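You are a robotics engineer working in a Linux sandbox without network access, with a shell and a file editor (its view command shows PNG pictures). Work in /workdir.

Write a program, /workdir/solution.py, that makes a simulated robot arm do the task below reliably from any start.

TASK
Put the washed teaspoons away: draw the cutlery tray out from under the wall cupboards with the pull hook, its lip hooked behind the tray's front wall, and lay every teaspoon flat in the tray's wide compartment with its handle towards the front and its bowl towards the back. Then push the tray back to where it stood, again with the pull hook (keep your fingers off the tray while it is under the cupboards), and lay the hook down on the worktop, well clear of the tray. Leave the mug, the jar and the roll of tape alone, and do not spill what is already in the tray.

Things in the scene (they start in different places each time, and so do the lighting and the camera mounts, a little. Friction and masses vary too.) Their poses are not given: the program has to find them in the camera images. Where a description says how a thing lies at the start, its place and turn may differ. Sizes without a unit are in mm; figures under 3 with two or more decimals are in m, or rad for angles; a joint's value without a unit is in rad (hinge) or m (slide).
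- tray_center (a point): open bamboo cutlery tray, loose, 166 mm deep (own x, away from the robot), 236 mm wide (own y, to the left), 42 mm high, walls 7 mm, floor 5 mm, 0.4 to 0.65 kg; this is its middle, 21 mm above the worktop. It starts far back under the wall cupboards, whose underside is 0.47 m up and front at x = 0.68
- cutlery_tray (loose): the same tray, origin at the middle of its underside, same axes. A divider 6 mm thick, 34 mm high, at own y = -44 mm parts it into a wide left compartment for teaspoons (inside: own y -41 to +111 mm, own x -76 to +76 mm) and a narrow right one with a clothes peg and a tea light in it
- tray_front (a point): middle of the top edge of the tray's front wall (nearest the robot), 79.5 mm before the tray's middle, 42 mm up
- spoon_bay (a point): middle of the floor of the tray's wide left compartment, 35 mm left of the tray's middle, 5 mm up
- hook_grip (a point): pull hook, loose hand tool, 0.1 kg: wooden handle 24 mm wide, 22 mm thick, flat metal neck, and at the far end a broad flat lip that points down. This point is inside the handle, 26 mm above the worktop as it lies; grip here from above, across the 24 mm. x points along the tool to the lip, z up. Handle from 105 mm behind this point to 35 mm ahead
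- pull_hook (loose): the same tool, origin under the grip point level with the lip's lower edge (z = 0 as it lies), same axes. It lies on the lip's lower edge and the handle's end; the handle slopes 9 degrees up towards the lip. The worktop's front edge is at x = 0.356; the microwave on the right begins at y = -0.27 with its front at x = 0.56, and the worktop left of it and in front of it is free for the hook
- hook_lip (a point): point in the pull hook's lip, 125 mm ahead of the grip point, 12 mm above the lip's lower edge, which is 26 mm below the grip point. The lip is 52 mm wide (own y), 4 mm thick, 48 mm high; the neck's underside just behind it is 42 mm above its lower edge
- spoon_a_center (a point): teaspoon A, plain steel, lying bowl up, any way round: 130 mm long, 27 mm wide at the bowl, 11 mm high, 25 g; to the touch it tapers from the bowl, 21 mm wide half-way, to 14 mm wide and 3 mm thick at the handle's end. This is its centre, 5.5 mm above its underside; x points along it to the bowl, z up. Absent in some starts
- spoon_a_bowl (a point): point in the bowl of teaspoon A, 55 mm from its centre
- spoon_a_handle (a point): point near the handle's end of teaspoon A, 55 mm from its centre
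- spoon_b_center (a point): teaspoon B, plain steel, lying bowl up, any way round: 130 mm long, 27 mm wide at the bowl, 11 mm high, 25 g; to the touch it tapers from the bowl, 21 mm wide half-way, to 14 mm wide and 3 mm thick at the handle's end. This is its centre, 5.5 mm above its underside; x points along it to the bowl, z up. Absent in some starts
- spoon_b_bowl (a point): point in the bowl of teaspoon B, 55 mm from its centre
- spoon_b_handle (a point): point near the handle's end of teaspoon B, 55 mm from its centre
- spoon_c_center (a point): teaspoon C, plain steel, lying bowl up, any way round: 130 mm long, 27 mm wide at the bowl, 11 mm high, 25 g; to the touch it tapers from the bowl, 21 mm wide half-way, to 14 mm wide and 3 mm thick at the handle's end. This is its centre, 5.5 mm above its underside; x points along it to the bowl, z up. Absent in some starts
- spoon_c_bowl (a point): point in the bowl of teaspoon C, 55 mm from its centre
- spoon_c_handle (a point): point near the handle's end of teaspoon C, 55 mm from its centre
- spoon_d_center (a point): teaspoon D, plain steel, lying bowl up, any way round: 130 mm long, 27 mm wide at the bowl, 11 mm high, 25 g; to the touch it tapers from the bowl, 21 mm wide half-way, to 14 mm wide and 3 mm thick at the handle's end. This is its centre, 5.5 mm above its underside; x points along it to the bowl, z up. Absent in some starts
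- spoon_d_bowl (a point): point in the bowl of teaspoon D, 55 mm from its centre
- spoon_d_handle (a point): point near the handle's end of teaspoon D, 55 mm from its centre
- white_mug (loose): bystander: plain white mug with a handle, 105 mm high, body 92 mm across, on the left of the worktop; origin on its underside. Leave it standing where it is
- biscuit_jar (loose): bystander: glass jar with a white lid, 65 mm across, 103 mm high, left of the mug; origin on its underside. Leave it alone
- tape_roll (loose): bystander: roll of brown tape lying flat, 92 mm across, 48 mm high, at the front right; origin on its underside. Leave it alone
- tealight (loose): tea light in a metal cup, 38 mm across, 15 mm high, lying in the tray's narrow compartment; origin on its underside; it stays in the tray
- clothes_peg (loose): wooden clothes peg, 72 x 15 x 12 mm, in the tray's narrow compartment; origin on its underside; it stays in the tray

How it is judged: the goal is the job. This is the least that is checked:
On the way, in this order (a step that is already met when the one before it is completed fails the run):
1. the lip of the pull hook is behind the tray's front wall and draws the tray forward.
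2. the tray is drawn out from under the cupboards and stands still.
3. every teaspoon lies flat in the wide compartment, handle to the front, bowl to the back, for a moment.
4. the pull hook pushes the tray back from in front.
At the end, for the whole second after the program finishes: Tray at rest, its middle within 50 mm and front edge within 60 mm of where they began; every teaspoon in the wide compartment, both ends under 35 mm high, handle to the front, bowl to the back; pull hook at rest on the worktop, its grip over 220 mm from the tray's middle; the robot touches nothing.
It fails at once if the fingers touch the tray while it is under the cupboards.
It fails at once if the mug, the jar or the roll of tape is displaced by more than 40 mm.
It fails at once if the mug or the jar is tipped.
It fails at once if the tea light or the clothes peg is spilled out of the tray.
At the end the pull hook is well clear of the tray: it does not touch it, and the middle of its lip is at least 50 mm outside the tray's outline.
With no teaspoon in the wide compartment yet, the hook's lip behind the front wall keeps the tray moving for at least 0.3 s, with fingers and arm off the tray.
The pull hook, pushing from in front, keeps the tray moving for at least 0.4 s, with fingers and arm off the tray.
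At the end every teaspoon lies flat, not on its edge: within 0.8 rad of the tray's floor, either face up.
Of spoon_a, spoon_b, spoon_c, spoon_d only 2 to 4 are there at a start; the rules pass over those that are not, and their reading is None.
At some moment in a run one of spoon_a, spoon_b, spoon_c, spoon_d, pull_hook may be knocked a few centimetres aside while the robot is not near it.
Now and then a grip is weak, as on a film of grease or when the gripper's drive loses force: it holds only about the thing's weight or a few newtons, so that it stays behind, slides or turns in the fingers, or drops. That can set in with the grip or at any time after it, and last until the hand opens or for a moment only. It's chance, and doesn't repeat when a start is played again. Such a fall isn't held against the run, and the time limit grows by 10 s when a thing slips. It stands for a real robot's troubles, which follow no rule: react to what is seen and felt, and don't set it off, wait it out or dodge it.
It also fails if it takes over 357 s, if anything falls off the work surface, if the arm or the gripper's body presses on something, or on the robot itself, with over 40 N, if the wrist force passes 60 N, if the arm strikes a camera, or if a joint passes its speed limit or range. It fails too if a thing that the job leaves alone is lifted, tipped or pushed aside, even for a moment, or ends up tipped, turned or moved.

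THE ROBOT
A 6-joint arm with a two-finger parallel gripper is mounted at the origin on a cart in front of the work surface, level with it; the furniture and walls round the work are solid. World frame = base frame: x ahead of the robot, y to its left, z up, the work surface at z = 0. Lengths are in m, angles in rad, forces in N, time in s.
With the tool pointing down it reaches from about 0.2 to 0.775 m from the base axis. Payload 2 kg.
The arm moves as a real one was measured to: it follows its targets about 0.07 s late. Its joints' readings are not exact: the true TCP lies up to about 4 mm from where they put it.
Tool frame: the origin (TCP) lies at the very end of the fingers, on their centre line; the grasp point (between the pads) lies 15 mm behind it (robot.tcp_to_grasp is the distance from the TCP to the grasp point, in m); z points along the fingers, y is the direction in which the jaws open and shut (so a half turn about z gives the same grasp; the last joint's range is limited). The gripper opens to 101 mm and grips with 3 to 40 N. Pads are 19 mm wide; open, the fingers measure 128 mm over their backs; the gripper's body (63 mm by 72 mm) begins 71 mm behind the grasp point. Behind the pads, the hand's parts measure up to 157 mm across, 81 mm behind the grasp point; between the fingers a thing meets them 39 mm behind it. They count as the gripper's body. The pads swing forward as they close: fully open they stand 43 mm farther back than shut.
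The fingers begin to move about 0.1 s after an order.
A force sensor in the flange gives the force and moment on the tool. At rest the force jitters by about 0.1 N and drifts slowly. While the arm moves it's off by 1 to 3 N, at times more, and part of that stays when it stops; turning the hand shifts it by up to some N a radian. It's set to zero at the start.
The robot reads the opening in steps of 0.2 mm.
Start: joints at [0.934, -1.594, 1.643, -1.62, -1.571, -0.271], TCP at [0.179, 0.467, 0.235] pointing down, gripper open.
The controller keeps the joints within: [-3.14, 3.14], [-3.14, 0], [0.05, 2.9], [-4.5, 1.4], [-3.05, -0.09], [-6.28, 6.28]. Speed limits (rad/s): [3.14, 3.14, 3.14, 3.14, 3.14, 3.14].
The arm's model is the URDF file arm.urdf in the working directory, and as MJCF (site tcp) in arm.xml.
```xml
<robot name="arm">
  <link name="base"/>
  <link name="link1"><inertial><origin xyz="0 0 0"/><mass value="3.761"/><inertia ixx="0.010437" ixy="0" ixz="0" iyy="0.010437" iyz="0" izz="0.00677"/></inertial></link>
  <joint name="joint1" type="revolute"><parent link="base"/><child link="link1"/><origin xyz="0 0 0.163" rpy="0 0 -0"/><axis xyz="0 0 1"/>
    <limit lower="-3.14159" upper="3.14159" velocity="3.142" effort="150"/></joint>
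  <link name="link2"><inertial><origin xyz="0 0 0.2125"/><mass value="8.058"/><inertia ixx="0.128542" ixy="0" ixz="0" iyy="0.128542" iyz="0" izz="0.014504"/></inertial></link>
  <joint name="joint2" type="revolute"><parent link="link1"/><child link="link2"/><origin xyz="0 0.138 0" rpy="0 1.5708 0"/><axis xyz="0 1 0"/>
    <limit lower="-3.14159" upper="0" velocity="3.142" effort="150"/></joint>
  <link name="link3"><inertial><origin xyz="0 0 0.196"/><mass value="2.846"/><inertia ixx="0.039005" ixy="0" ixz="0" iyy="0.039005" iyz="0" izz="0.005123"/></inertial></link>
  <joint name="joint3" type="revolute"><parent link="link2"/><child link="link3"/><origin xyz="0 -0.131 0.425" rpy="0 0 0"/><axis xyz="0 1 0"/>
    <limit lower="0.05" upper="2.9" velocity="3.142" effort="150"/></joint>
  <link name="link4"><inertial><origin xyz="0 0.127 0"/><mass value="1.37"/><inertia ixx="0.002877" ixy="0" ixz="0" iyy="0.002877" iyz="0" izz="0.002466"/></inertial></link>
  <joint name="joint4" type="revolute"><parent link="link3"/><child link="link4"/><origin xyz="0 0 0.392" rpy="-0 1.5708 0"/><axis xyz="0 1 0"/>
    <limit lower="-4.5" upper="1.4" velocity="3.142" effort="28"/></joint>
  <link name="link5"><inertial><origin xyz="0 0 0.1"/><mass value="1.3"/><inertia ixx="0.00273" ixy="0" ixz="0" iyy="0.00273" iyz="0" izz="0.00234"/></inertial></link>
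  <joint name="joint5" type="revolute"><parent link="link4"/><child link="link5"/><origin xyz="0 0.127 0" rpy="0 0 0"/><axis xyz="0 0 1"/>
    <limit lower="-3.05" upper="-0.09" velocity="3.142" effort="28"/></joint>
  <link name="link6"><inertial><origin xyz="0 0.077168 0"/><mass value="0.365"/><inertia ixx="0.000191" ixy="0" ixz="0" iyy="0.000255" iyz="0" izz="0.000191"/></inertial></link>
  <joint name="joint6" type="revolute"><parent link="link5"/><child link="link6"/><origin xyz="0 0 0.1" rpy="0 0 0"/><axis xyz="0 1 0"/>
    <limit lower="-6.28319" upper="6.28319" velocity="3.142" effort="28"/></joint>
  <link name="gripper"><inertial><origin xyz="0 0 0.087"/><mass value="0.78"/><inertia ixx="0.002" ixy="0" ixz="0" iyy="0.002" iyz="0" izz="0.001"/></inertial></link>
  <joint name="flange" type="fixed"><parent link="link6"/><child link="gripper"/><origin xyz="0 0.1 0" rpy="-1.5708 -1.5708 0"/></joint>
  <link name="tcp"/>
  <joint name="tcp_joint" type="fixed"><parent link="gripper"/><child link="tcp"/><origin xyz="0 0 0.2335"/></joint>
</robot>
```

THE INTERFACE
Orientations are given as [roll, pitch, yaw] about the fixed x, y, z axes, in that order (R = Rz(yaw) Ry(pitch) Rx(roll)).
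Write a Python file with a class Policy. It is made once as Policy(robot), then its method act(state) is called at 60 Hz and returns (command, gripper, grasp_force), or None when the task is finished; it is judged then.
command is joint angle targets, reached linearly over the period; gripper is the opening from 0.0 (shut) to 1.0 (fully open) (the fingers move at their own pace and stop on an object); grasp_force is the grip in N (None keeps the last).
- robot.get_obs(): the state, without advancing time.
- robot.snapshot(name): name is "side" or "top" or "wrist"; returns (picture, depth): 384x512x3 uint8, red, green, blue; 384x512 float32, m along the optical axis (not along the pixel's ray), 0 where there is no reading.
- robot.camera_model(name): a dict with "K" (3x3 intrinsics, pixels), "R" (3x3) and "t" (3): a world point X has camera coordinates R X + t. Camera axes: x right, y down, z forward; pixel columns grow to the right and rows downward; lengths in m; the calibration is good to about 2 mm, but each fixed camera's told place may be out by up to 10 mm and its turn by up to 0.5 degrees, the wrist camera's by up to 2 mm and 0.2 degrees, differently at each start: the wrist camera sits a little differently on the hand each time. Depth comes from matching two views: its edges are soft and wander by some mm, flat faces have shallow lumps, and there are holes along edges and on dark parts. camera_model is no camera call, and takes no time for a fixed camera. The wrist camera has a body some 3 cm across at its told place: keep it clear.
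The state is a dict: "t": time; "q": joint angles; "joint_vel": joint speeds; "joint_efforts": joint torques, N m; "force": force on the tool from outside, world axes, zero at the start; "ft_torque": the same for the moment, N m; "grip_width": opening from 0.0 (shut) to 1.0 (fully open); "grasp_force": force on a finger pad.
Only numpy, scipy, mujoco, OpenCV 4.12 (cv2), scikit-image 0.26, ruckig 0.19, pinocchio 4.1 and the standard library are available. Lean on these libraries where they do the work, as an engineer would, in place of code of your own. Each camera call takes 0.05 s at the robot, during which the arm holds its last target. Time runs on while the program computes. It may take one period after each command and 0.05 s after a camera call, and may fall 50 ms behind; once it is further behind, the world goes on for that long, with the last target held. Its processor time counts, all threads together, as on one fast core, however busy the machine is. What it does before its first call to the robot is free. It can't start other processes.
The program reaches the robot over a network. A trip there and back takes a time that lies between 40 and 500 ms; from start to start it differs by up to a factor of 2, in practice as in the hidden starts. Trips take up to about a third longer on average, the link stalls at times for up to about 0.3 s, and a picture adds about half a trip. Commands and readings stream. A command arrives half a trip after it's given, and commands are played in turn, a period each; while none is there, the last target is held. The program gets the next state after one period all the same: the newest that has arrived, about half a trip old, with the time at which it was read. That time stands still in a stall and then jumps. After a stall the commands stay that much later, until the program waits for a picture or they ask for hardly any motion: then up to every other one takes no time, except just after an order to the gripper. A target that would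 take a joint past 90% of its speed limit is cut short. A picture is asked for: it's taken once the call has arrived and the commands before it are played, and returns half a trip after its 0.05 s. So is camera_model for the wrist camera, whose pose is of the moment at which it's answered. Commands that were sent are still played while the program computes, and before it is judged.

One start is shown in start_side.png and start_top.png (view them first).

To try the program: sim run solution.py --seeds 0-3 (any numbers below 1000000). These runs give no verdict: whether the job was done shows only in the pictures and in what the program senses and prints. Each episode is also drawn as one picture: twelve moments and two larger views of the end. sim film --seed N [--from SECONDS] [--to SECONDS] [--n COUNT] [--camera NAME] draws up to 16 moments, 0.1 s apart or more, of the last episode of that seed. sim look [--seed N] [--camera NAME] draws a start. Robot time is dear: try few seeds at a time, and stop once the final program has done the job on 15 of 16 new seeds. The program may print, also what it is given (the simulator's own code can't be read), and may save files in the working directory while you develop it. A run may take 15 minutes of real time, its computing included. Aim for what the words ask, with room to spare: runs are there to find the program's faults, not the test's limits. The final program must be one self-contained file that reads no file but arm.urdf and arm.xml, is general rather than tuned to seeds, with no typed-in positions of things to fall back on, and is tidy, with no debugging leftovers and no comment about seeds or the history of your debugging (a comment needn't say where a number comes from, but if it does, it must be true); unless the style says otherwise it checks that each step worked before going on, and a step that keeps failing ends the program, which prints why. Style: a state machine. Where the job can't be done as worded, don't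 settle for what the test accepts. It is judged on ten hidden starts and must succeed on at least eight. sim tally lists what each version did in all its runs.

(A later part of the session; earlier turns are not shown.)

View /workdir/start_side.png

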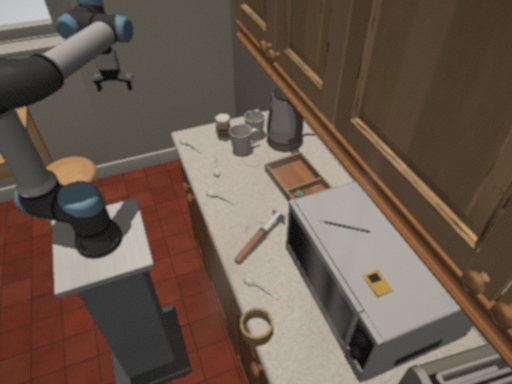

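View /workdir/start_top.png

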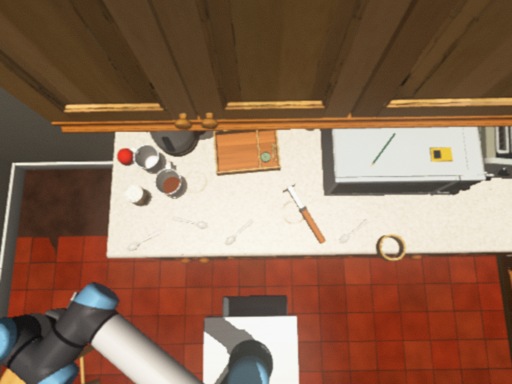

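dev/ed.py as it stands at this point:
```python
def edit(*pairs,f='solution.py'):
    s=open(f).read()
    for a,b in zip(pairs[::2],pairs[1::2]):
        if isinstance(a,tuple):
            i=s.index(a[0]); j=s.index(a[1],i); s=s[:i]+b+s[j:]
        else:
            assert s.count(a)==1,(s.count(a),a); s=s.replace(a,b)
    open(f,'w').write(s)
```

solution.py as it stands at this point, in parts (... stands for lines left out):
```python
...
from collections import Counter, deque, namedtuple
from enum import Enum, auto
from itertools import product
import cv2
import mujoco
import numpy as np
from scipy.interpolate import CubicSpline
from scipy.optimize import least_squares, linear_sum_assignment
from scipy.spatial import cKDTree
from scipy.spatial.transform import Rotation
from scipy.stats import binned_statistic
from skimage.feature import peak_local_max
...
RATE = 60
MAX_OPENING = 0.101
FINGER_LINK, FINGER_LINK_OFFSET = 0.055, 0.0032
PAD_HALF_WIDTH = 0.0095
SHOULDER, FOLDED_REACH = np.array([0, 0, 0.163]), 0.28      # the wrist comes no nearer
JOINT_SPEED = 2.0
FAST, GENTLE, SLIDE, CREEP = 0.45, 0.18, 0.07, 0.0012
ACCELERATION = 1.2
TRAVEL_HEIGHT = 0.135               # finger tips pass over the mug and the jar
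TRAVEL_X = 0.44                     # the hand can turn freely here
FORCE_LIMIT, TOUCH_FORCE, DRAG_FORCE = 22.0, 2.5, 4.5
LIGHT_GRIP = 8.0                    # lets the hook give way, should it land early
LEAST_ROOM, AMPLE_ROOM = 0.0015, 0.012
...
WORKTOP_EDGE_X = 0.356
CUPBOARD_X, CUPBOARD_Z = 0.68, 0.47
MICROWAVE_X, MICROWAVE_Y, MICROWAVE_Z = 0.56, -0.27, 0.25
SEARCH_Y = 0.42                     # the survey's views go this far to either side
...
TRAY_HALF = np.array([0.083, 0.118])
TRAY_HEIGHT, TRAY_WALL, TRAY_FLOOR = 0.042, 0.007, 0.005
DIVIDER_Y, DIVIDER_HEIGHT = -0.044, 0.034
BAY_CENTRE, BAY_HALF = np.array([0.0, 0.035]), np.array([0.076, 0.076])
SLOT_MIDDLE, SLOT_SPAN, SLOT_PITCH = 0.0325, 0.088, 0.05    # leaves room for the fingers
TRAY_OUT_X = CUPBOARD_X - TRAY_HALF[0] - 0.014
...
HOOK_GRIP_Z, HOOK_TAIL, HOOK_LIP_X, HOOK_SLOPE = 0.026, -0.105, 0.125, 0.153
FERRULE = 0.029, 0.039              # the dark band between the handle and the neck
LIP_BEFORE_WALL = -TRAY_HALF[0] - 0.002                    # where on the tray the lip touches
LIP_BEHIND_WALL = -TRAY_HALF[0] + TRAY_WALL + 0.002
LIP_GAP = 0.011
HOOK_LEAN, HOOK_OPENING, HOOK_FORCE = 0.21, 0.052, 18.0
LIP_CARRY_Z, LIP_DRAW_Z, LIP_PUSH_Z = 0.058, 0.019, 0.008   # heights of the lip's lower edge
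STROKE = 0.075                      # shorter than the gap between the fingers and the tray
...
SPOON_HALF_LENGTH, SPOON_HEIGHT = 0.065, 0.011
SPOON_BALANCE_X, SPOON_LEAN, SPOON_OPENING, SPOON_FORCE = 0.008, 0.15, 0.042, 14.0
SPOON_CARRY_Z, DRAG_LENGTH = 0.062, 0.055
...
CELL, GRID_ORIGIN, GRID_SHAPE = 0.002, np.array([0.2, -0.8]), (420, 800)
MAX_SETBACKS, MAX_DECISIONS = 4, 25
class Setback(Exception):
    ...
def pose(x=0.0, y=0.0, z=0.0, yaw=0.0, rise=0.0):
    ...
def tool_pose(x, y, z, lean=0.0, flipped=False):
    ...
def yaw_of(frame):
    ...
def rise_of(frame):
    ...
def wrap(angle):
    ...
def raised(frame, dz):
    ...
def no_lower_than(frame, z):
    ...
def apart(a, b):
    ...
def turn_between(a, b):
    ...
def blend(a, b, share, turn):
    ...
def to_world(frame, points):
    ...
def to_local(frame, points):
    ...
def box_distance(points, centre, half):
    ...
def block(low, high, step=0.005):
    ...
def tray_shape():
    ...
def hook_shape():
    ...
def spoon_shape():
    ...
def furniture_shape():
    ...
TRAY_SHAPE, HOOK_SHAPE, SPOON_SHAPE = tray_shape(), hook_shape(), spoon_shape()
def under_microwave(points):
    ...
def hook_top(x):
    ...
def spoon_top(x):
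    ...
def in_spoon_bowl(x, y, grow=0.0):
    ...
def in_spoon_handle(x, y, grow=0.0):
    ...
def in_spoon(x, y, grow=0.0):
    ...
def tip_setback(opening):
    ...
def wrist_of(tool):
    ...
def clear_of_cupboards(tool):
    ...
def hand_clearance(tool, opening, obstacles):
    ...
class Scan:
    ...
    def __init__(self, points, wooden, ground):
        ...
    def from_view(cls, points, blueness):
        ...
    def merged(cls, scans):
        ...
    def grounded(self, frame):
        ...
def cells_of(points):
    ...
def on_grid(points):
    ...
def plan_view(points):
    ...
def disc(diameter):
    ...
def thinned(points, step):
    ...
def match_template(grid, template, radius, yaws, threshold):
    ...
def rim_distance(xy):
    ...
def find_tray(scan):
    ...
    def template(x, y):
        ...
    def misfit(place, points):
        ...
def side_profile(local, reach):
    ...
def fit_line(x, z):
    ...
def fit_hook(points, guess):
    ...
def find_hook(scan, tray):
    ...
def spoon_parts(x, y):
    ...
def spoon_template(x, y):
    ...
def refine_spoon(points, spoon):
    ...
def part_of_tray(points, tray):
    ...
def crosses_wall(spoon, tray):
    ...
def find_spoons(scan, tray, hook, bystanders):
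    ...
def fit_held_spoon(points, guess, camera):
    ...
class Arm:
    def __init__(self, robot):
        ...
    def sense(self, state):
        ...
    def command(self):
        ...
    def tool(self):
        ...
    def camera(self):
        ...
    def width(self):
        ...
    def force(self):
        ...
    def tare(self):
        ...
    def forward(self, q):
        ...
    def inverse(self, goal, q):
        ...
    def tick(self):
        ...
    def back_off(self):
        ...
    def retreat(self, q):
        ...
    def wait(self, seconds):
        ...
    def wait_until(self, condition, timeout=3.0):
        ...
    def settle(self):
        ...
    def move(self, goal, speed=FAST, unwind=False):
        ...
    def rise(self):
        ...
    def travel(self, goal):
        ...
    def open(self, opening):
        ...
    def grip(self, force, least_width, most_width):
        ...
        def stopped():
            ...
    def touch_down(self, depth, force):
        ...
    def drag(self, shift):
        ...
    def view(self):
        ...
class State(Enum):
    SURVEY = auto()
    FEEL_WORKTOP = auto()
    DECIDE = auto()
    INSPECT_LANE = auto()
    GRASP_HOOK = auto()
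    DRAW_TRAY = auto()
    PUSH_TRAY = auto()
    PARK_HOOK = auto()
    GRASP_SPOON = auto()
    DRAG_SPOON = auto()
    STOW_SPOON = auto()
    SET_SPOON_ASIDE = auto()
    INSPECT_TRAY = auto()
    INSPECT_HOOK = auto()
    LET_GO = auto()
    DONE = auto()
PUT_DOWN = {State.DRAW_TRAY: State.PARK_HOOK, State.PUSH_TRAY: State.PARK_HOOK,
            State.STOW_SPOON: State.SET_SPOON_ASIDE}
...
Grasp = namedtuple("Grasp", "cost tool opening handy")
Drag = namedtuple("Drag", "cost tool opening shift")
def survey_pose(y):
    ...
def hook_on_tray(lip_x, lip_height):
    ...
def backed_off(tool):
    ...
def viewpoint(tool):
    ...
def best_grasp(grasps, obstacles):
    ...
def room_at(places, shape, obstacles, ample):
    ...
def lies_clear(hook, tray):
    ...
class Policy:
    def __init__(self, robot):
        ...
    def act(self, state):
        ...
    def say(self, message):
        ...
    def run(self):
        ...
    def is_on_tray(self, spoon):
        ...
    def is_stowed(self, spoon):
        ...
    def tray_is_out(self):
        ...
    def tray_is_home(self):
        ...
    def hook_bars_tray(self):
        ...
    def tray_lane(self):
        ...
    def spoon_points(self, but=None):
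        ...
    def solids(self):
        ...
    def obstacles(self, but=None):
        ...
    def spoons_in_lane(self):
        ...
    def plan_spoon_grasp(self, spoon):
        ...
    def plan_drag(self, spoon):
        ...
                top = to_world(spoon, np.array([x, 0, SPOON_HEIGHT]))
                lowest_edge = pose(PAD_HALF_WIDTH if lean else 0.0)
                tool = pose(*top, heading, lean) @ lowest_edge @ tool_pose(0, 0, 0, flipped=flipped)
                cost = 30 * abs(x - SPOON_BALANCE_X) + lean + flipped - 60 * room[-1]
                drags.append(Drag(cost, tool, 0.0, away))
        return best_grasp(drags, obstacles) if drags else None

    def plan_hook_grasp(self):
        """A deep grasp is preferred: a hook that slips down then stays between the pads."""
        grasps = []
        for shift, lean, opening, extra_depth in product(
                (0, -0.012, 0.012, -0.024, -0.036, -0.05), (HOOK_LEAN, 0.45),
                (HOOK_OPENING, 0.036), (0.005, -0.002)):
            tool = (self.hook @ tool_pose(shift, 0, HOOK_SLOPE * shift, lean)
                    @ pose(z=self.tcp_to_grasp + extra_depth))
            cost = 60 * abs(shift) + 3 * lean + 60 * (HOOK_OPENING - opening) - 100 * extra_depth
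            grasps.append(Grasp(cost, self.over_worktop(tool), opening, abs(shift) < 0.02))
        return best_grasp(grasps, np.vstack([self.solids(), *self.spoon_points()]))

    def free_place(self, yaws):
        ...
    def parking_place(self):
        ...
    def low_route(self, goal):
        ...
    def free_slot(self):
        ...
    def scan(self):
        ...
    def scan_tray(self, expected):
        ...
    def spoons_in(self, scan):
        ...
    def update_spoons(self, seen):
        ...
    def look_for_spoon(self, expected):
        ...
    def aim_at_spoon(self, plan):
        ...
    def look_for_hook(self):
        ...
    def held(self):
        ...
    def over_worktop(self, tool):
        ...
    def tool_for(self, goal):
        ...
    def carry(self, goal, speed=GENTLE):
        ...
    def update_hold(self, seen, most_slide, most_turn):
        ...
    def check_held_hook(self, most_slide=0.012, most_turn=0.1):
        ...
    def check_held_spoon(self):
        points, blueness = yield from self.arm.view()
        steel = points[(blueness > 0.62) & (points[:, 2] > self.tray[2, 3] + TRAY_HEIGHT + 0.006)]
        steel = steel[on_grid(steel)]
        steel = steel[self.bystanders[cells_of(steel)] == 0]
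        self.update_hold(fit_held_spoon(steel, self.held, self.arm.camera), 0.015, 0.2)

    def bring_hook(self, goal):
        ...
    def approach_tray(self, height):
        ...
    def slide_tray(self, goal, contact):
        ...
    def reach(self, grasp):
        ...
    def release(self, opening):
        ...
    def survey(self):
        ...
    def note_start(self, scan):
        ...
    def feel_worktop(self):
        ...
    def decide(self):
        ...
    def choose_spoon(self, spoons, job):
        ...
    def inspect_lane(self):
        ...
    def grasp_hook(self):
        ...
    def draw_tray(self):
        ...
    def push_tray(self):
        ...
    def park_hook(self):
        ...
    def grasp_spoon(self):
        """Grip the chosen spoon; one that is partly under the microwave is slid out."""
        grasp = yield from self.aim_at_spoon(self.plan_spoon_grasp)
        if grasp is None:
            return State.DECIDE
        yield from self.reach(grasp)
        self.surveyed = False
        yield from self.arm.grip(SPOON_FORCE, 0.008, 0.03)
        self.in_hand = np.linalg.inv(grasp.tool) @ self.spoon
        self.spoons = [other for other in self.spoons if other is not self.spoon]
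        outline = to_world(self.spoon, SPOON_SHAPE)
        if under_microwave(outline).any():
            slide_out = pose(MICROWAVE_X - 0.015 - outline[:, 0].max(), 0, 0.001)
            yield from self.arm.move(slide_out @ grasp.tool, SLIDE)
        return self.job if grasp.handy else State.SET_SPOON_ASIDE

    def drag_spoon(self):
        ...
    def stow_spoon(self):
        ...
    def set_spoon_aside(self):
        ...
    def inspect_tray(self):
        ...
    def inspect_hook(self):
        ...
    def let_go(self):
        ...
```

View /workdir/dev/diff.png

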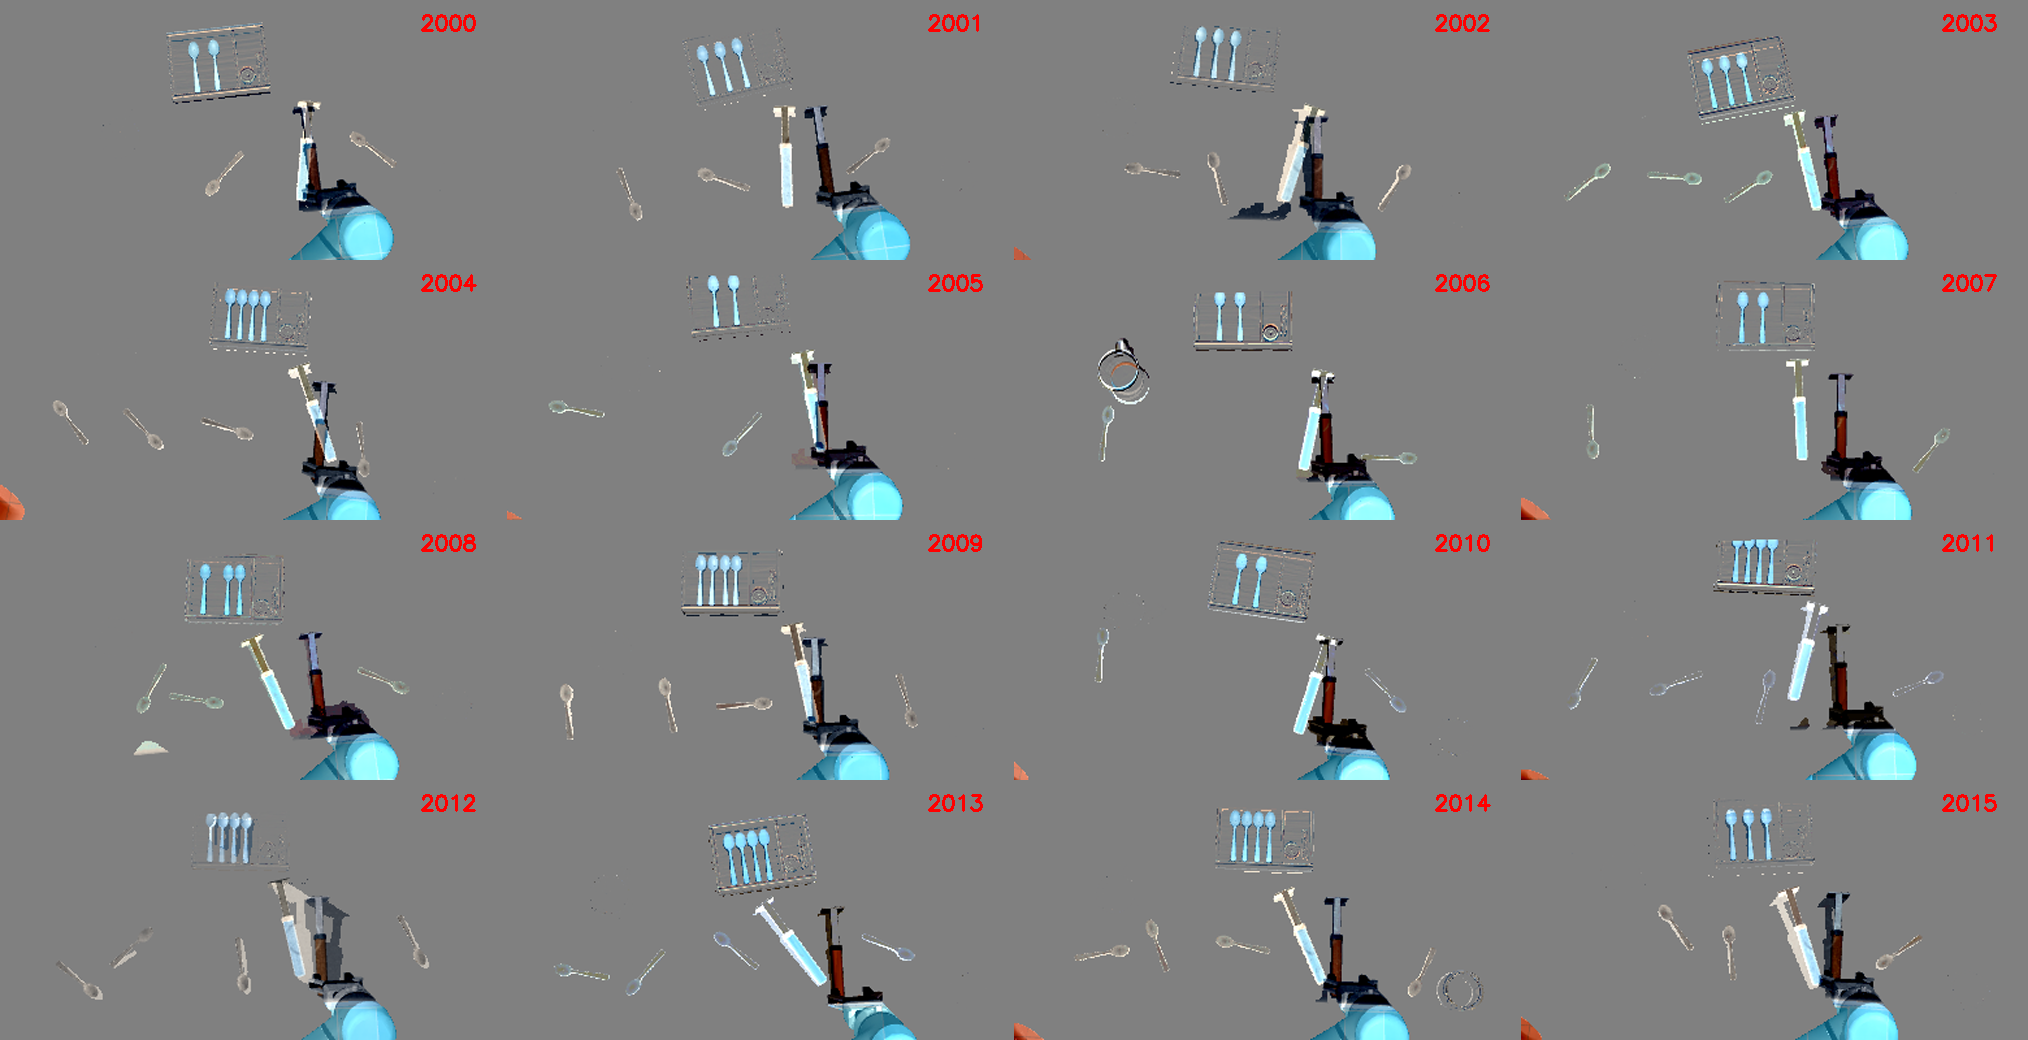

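```bash
cd /workdir; a=$(sim film --seed 2006 --from 92.8 --to 95 --n 8 --camera wrist | awk '{print $2}'); b=$(sim film --seed 2014 --from 20 --to 160 --n 16 --camera top | awk '{print $2}'); python - <<E
import cv2,numpy as np
a=cv2.imread('$a');b=cv2.imread('$b'); print(a.shape,b.shape)
cv2.imwrite('dev/m.png',cv2.resize(np.vstack([a,b]),None,fx=1.4,fy=1.4,interpolation=2))
E
```

View /workdir/dev/m.png

```text
(900, 1200, 3) (900, 1200, 3)
```

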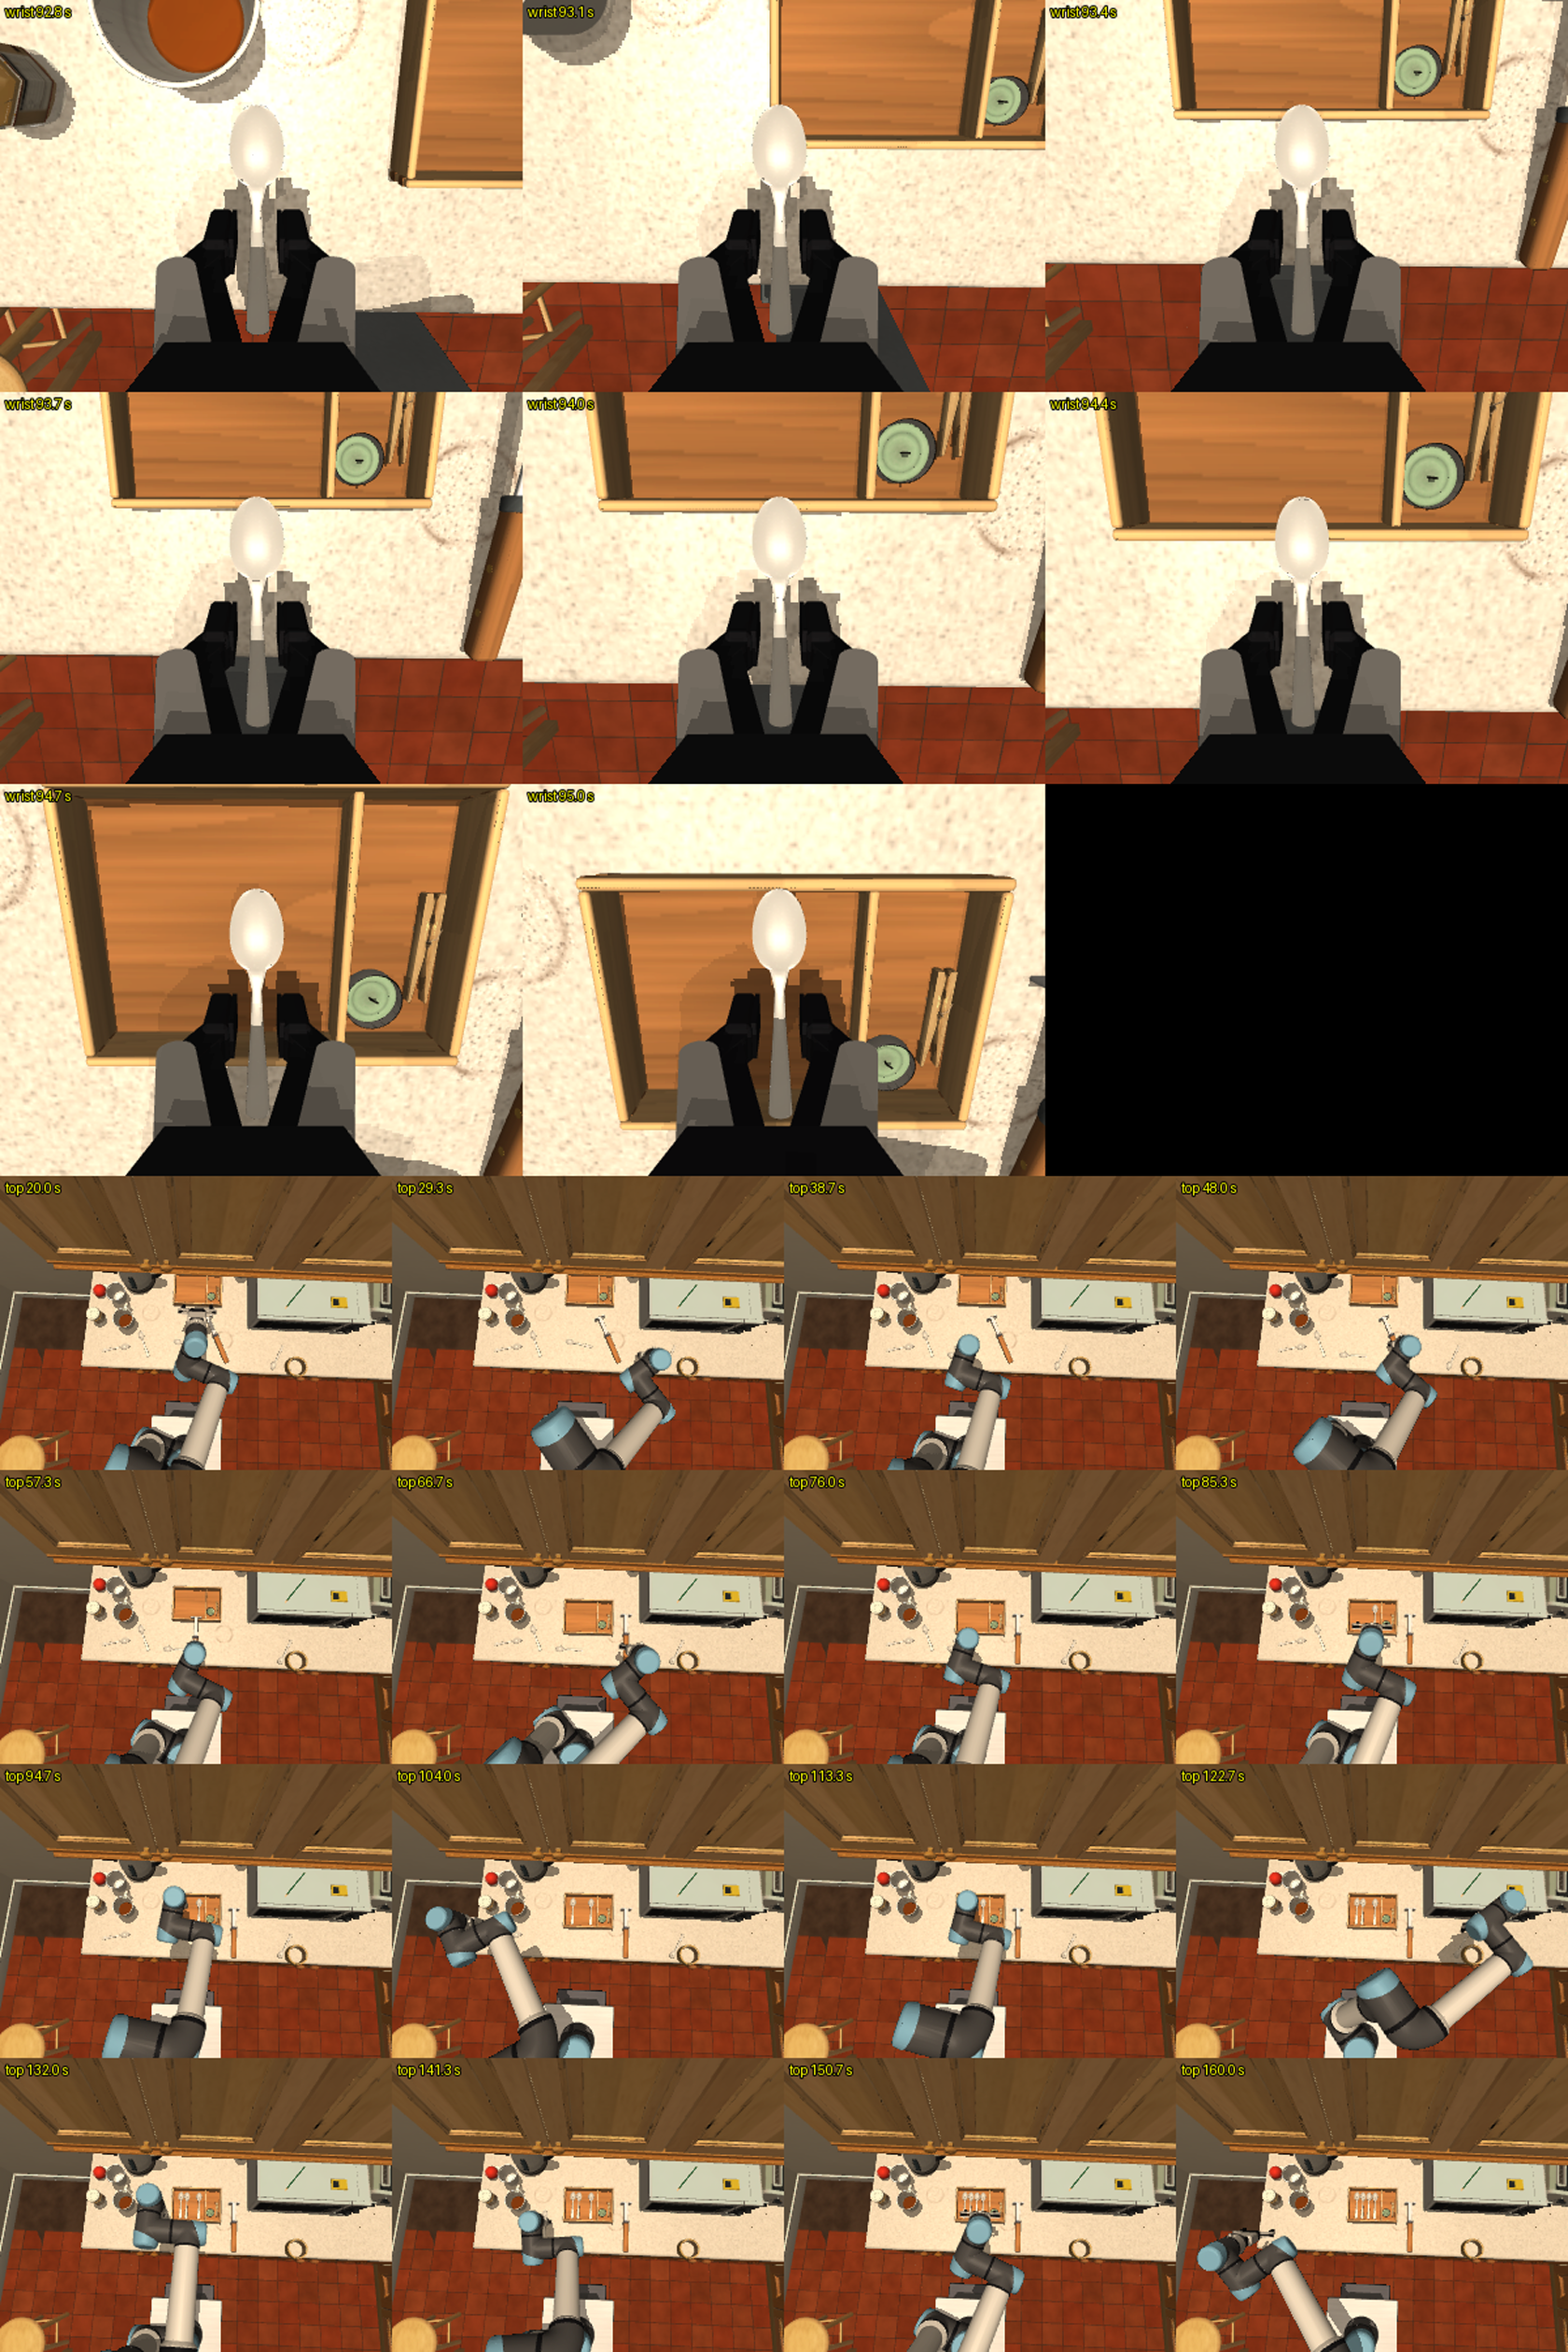

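```bash
cd /workdir; a=$(sim film --seed 2006 --from 88.6 --to 91.9 --n 12 --camera wrist | awk '{print $2}'); b=$(sim film --seed 2014 --from 122.5 --to 127 --n 12 --camera wrist | awk '{print $2}'); c=$(sim film --seed 2006 --from 0 --to 86 --n 2 --camera top | awk '{print $2}');d=$(sim film --seed 2014 --from 0 --to 117 --n 2 --camera top | awk '{print $2}'); python - <<E
import cv2,numpy as np
def df(f):
    im=cv2.imread(f).astype(int); return np.clip(128+im[:,600:]-im[:,:600],0,255).astype(np.uint8)[100:350]
cv2.imwrite('dev/m.png',cv2.resize(np.vstack([cv2.imread('$a'),cv2.imread('$b'),np.hstack([df('$c'),df('$d')])]),None,fx=1.25,fy=1.25,interpolation=2))
E
```

View /workdir/dev/m.png

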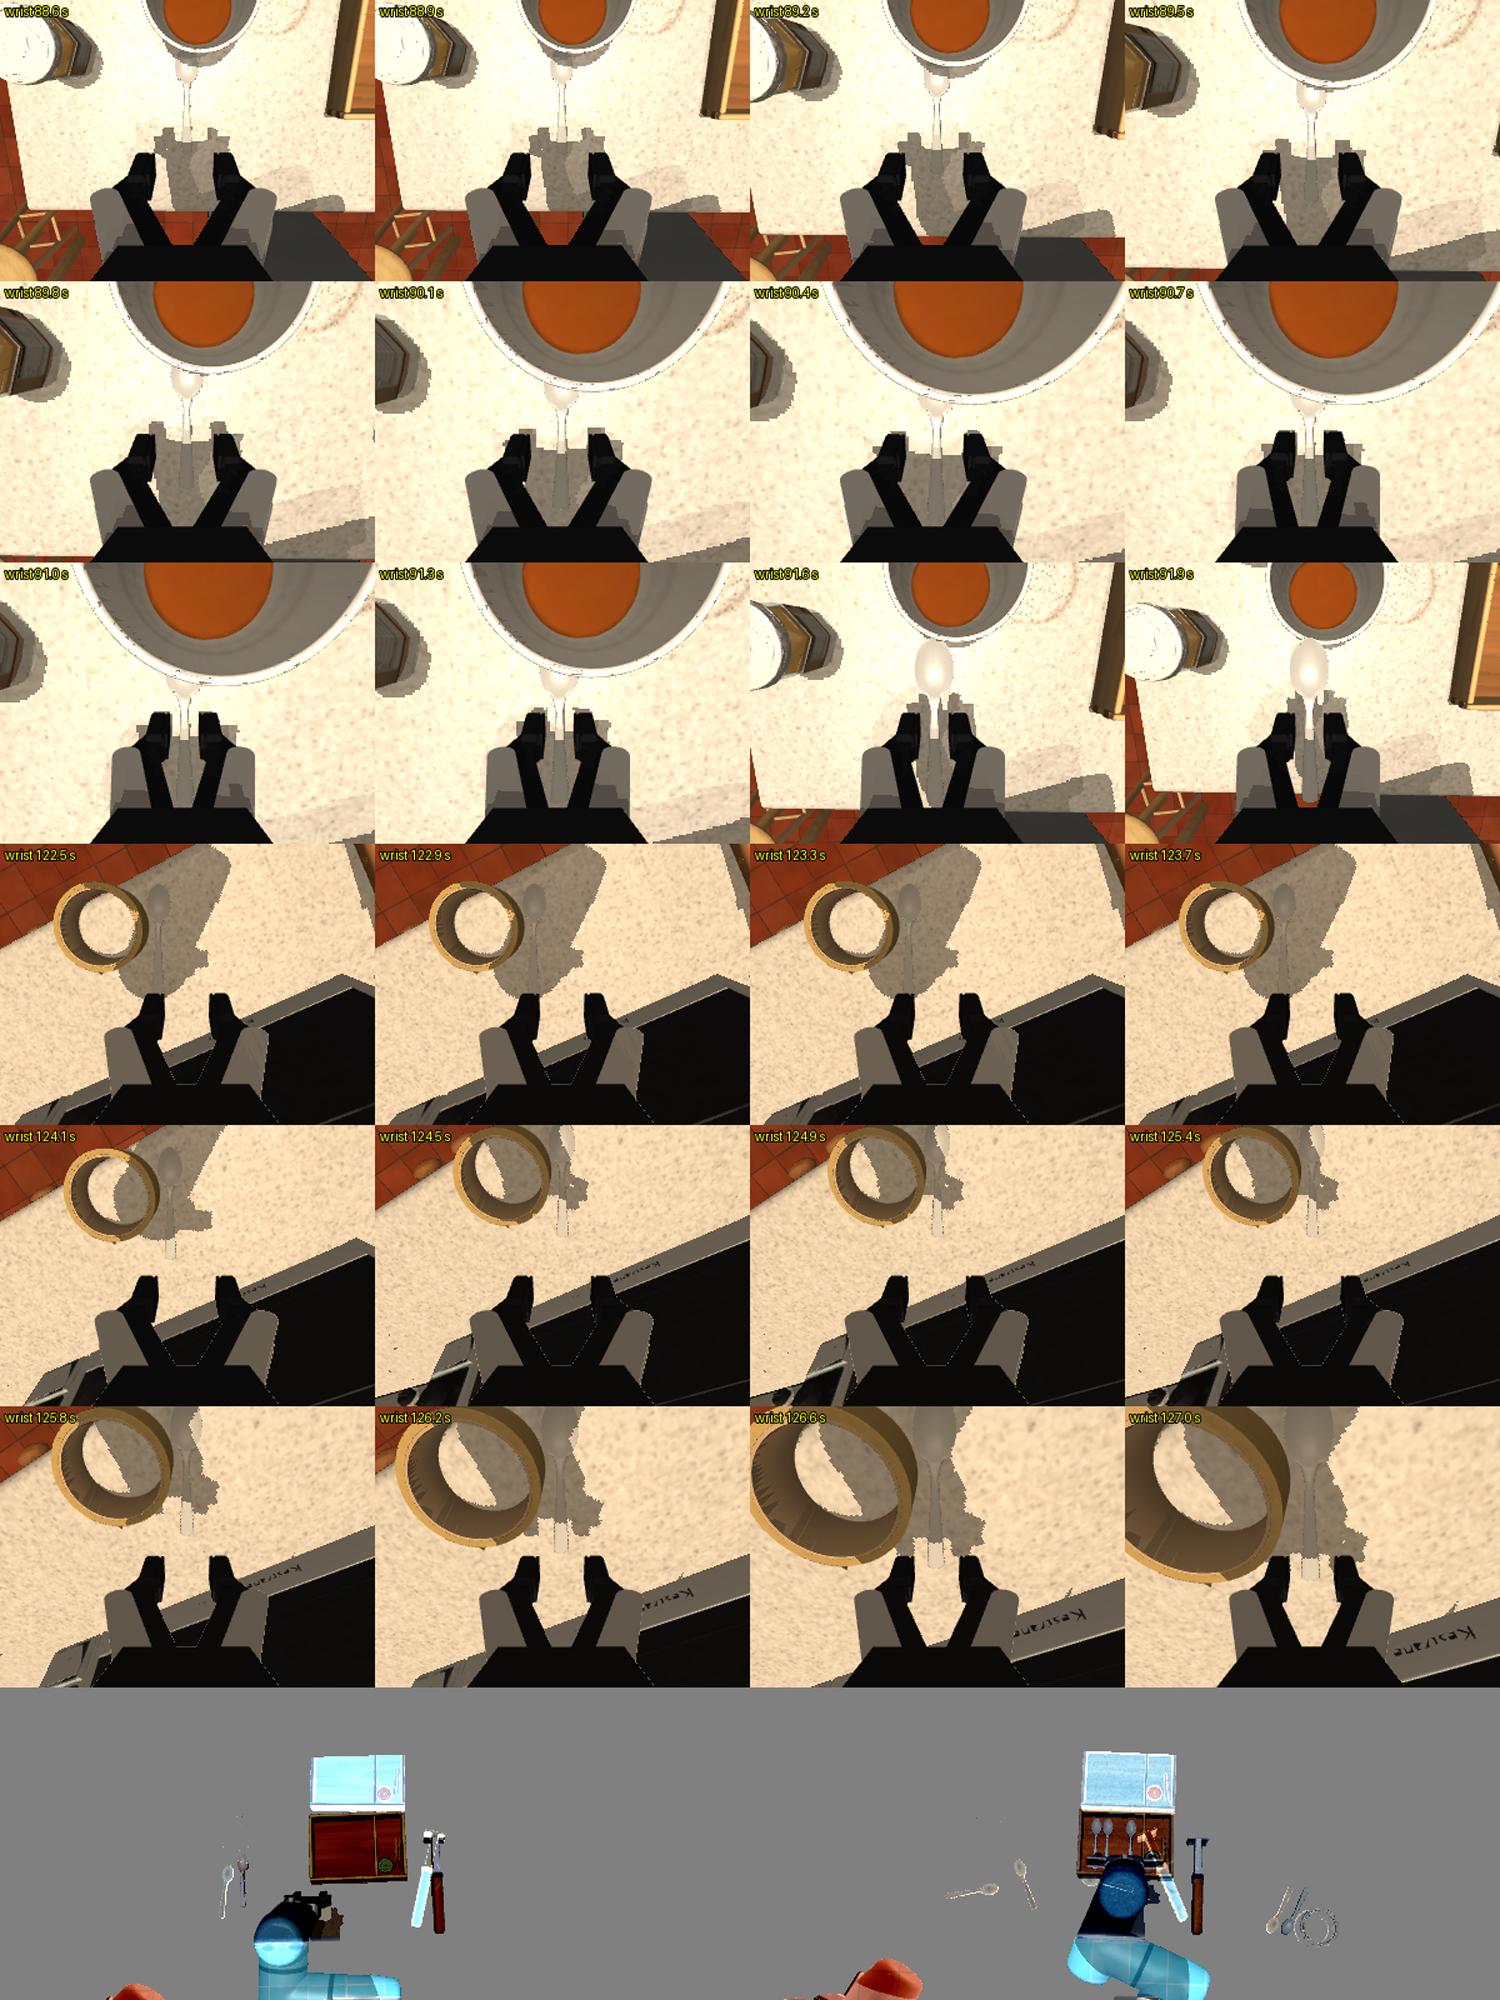

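```bash
cd /workdir; PYTHONPATH=dev python -B - <<'E'
from ed import edit
edit(
("        outline = to_world(self.spoon, SPOON_SHAPE)\n        if under_microwave","        return self.job if grasp.handy"),"""        shift = self.way_out(self.spoon, grasp)
        if shift is not None:
            yield from self.arm.move(raised(shift @ grasp.tool, 0.001), SLIDE)
""",
"one that is partly under the microwave is slid out.","one that lies under or against something is slid clear.",
"    def plan_hook_grasp(self):",'''    def way_out(self, spoon, grasp):
        """The shift along the worktop after which a spoon can be lifted, or None if it needs none."""
        outline = to_world(spoon, SPOON_SHAPE)
        if under_microwave(outline).any():
            return pose(MICROWAVE_X - 0.015 - outline[:, 0].max())
        if self.is_on_tray(spoon) or room_at([spoon], SPOON_SHAPE, self.fixtures, 0.02)[0] > 0.008:
            return None
        obstacles = self.obstacles(but=spoon)
        steps = [pose(0.012 * np.cos(a), 0.012 * np.sin(a)) for a in np.arange(16) * np.pi / 8]
        steps = [step for step in steps
                 if hand_clearance(step @ step @ grasp.tool, self.arm.width, obstacles) > LEAST_ROOM]
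        if not steps:
            return None
        shifts = [step @ step for step in steps]
        return shifts[np.argmax(room_at(steps @ spoon, SPOON_SHAPE, obstacles, 0.03)
                                + room_at(shifts @ spoon, SPOON_SHAPE, obstacles, 0.03))]

    def plan_hook_grasp(self):''',
"""        steel = steel[on_grid(steel)]
        steel = steel[self.bystanders[cells_of(steel)] == 0]
""","        steel = steel[~under_microwave(steel)]\n")
E
python -m pyflakes solution.py
cat > dev/diff.sh <<'E'
for s in "$@"; do echo $s $(sim film --seed $s --n 2 --camera top | awk '{print $2}'); done > dev/l.txt; python - <<'F'
import cv2,numpy as np
r=[]
for l in open('dev/l.txt'):
    s,f=l.split(); im=cv2.imread(f).astype(int); w=im.shape[1]//2
    d=np.clip(128+(im[:,w:]-im[:,:w]),0,255).astype(np.uint8); d=cv2.resize(d,(600,450))[130:330,110:500]
    d=cv2.resize(d,None,fx=1.3,fy=1.3,interpolation=2); cv2.putText(d,s,(420,30),0,.7,(0,0,255),2); r.append(d)
n=min(4,len(r)); cv2.imwrite('dev/diff.png',np.vstack([np.hstack(r[i:i+n]) for i in range(0,len(r),n)]))
F
E
for r in 2006 2014; do sim run solution.py --seeds $r > dev/f_$r.txt 2>&1 & done; wait; cat dev/f_2*.txt; bash dev/diff.sh 2006 2014
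```

View /workdir/dev/diff.png

```text
seed 2006: ran (143.45 s, 4.32 s of it while the program computed)
  peaks (forces smoothed over 0.04 s; joint_speed as a share of its limit): {'wrist_N': 7.62, 'joint_speed': 0.53}
  printed:
    142.0 s  finished: 2 of 2 spoons seen in the tray, which is 2 mm from where it stood
seed 2006 drawn, picture: /workdir/pics/film_72_2006.png
1 run
seed 2014: ran (197.79 s, 7.18 s of it while the program computed)
  peaks (forces smoothed over 0.04 s; joint_speed as a share of its limit): {'wrist_N': 7.93, 'joint_speed': 0.63}
  printed:
    196.3 s  finished: 4 of 4 spoons seen in the tray, which is 1 mm from where it stood
seed 2014 drawn, picture: /workdir/pics/film_73_2014.png
1 run
```

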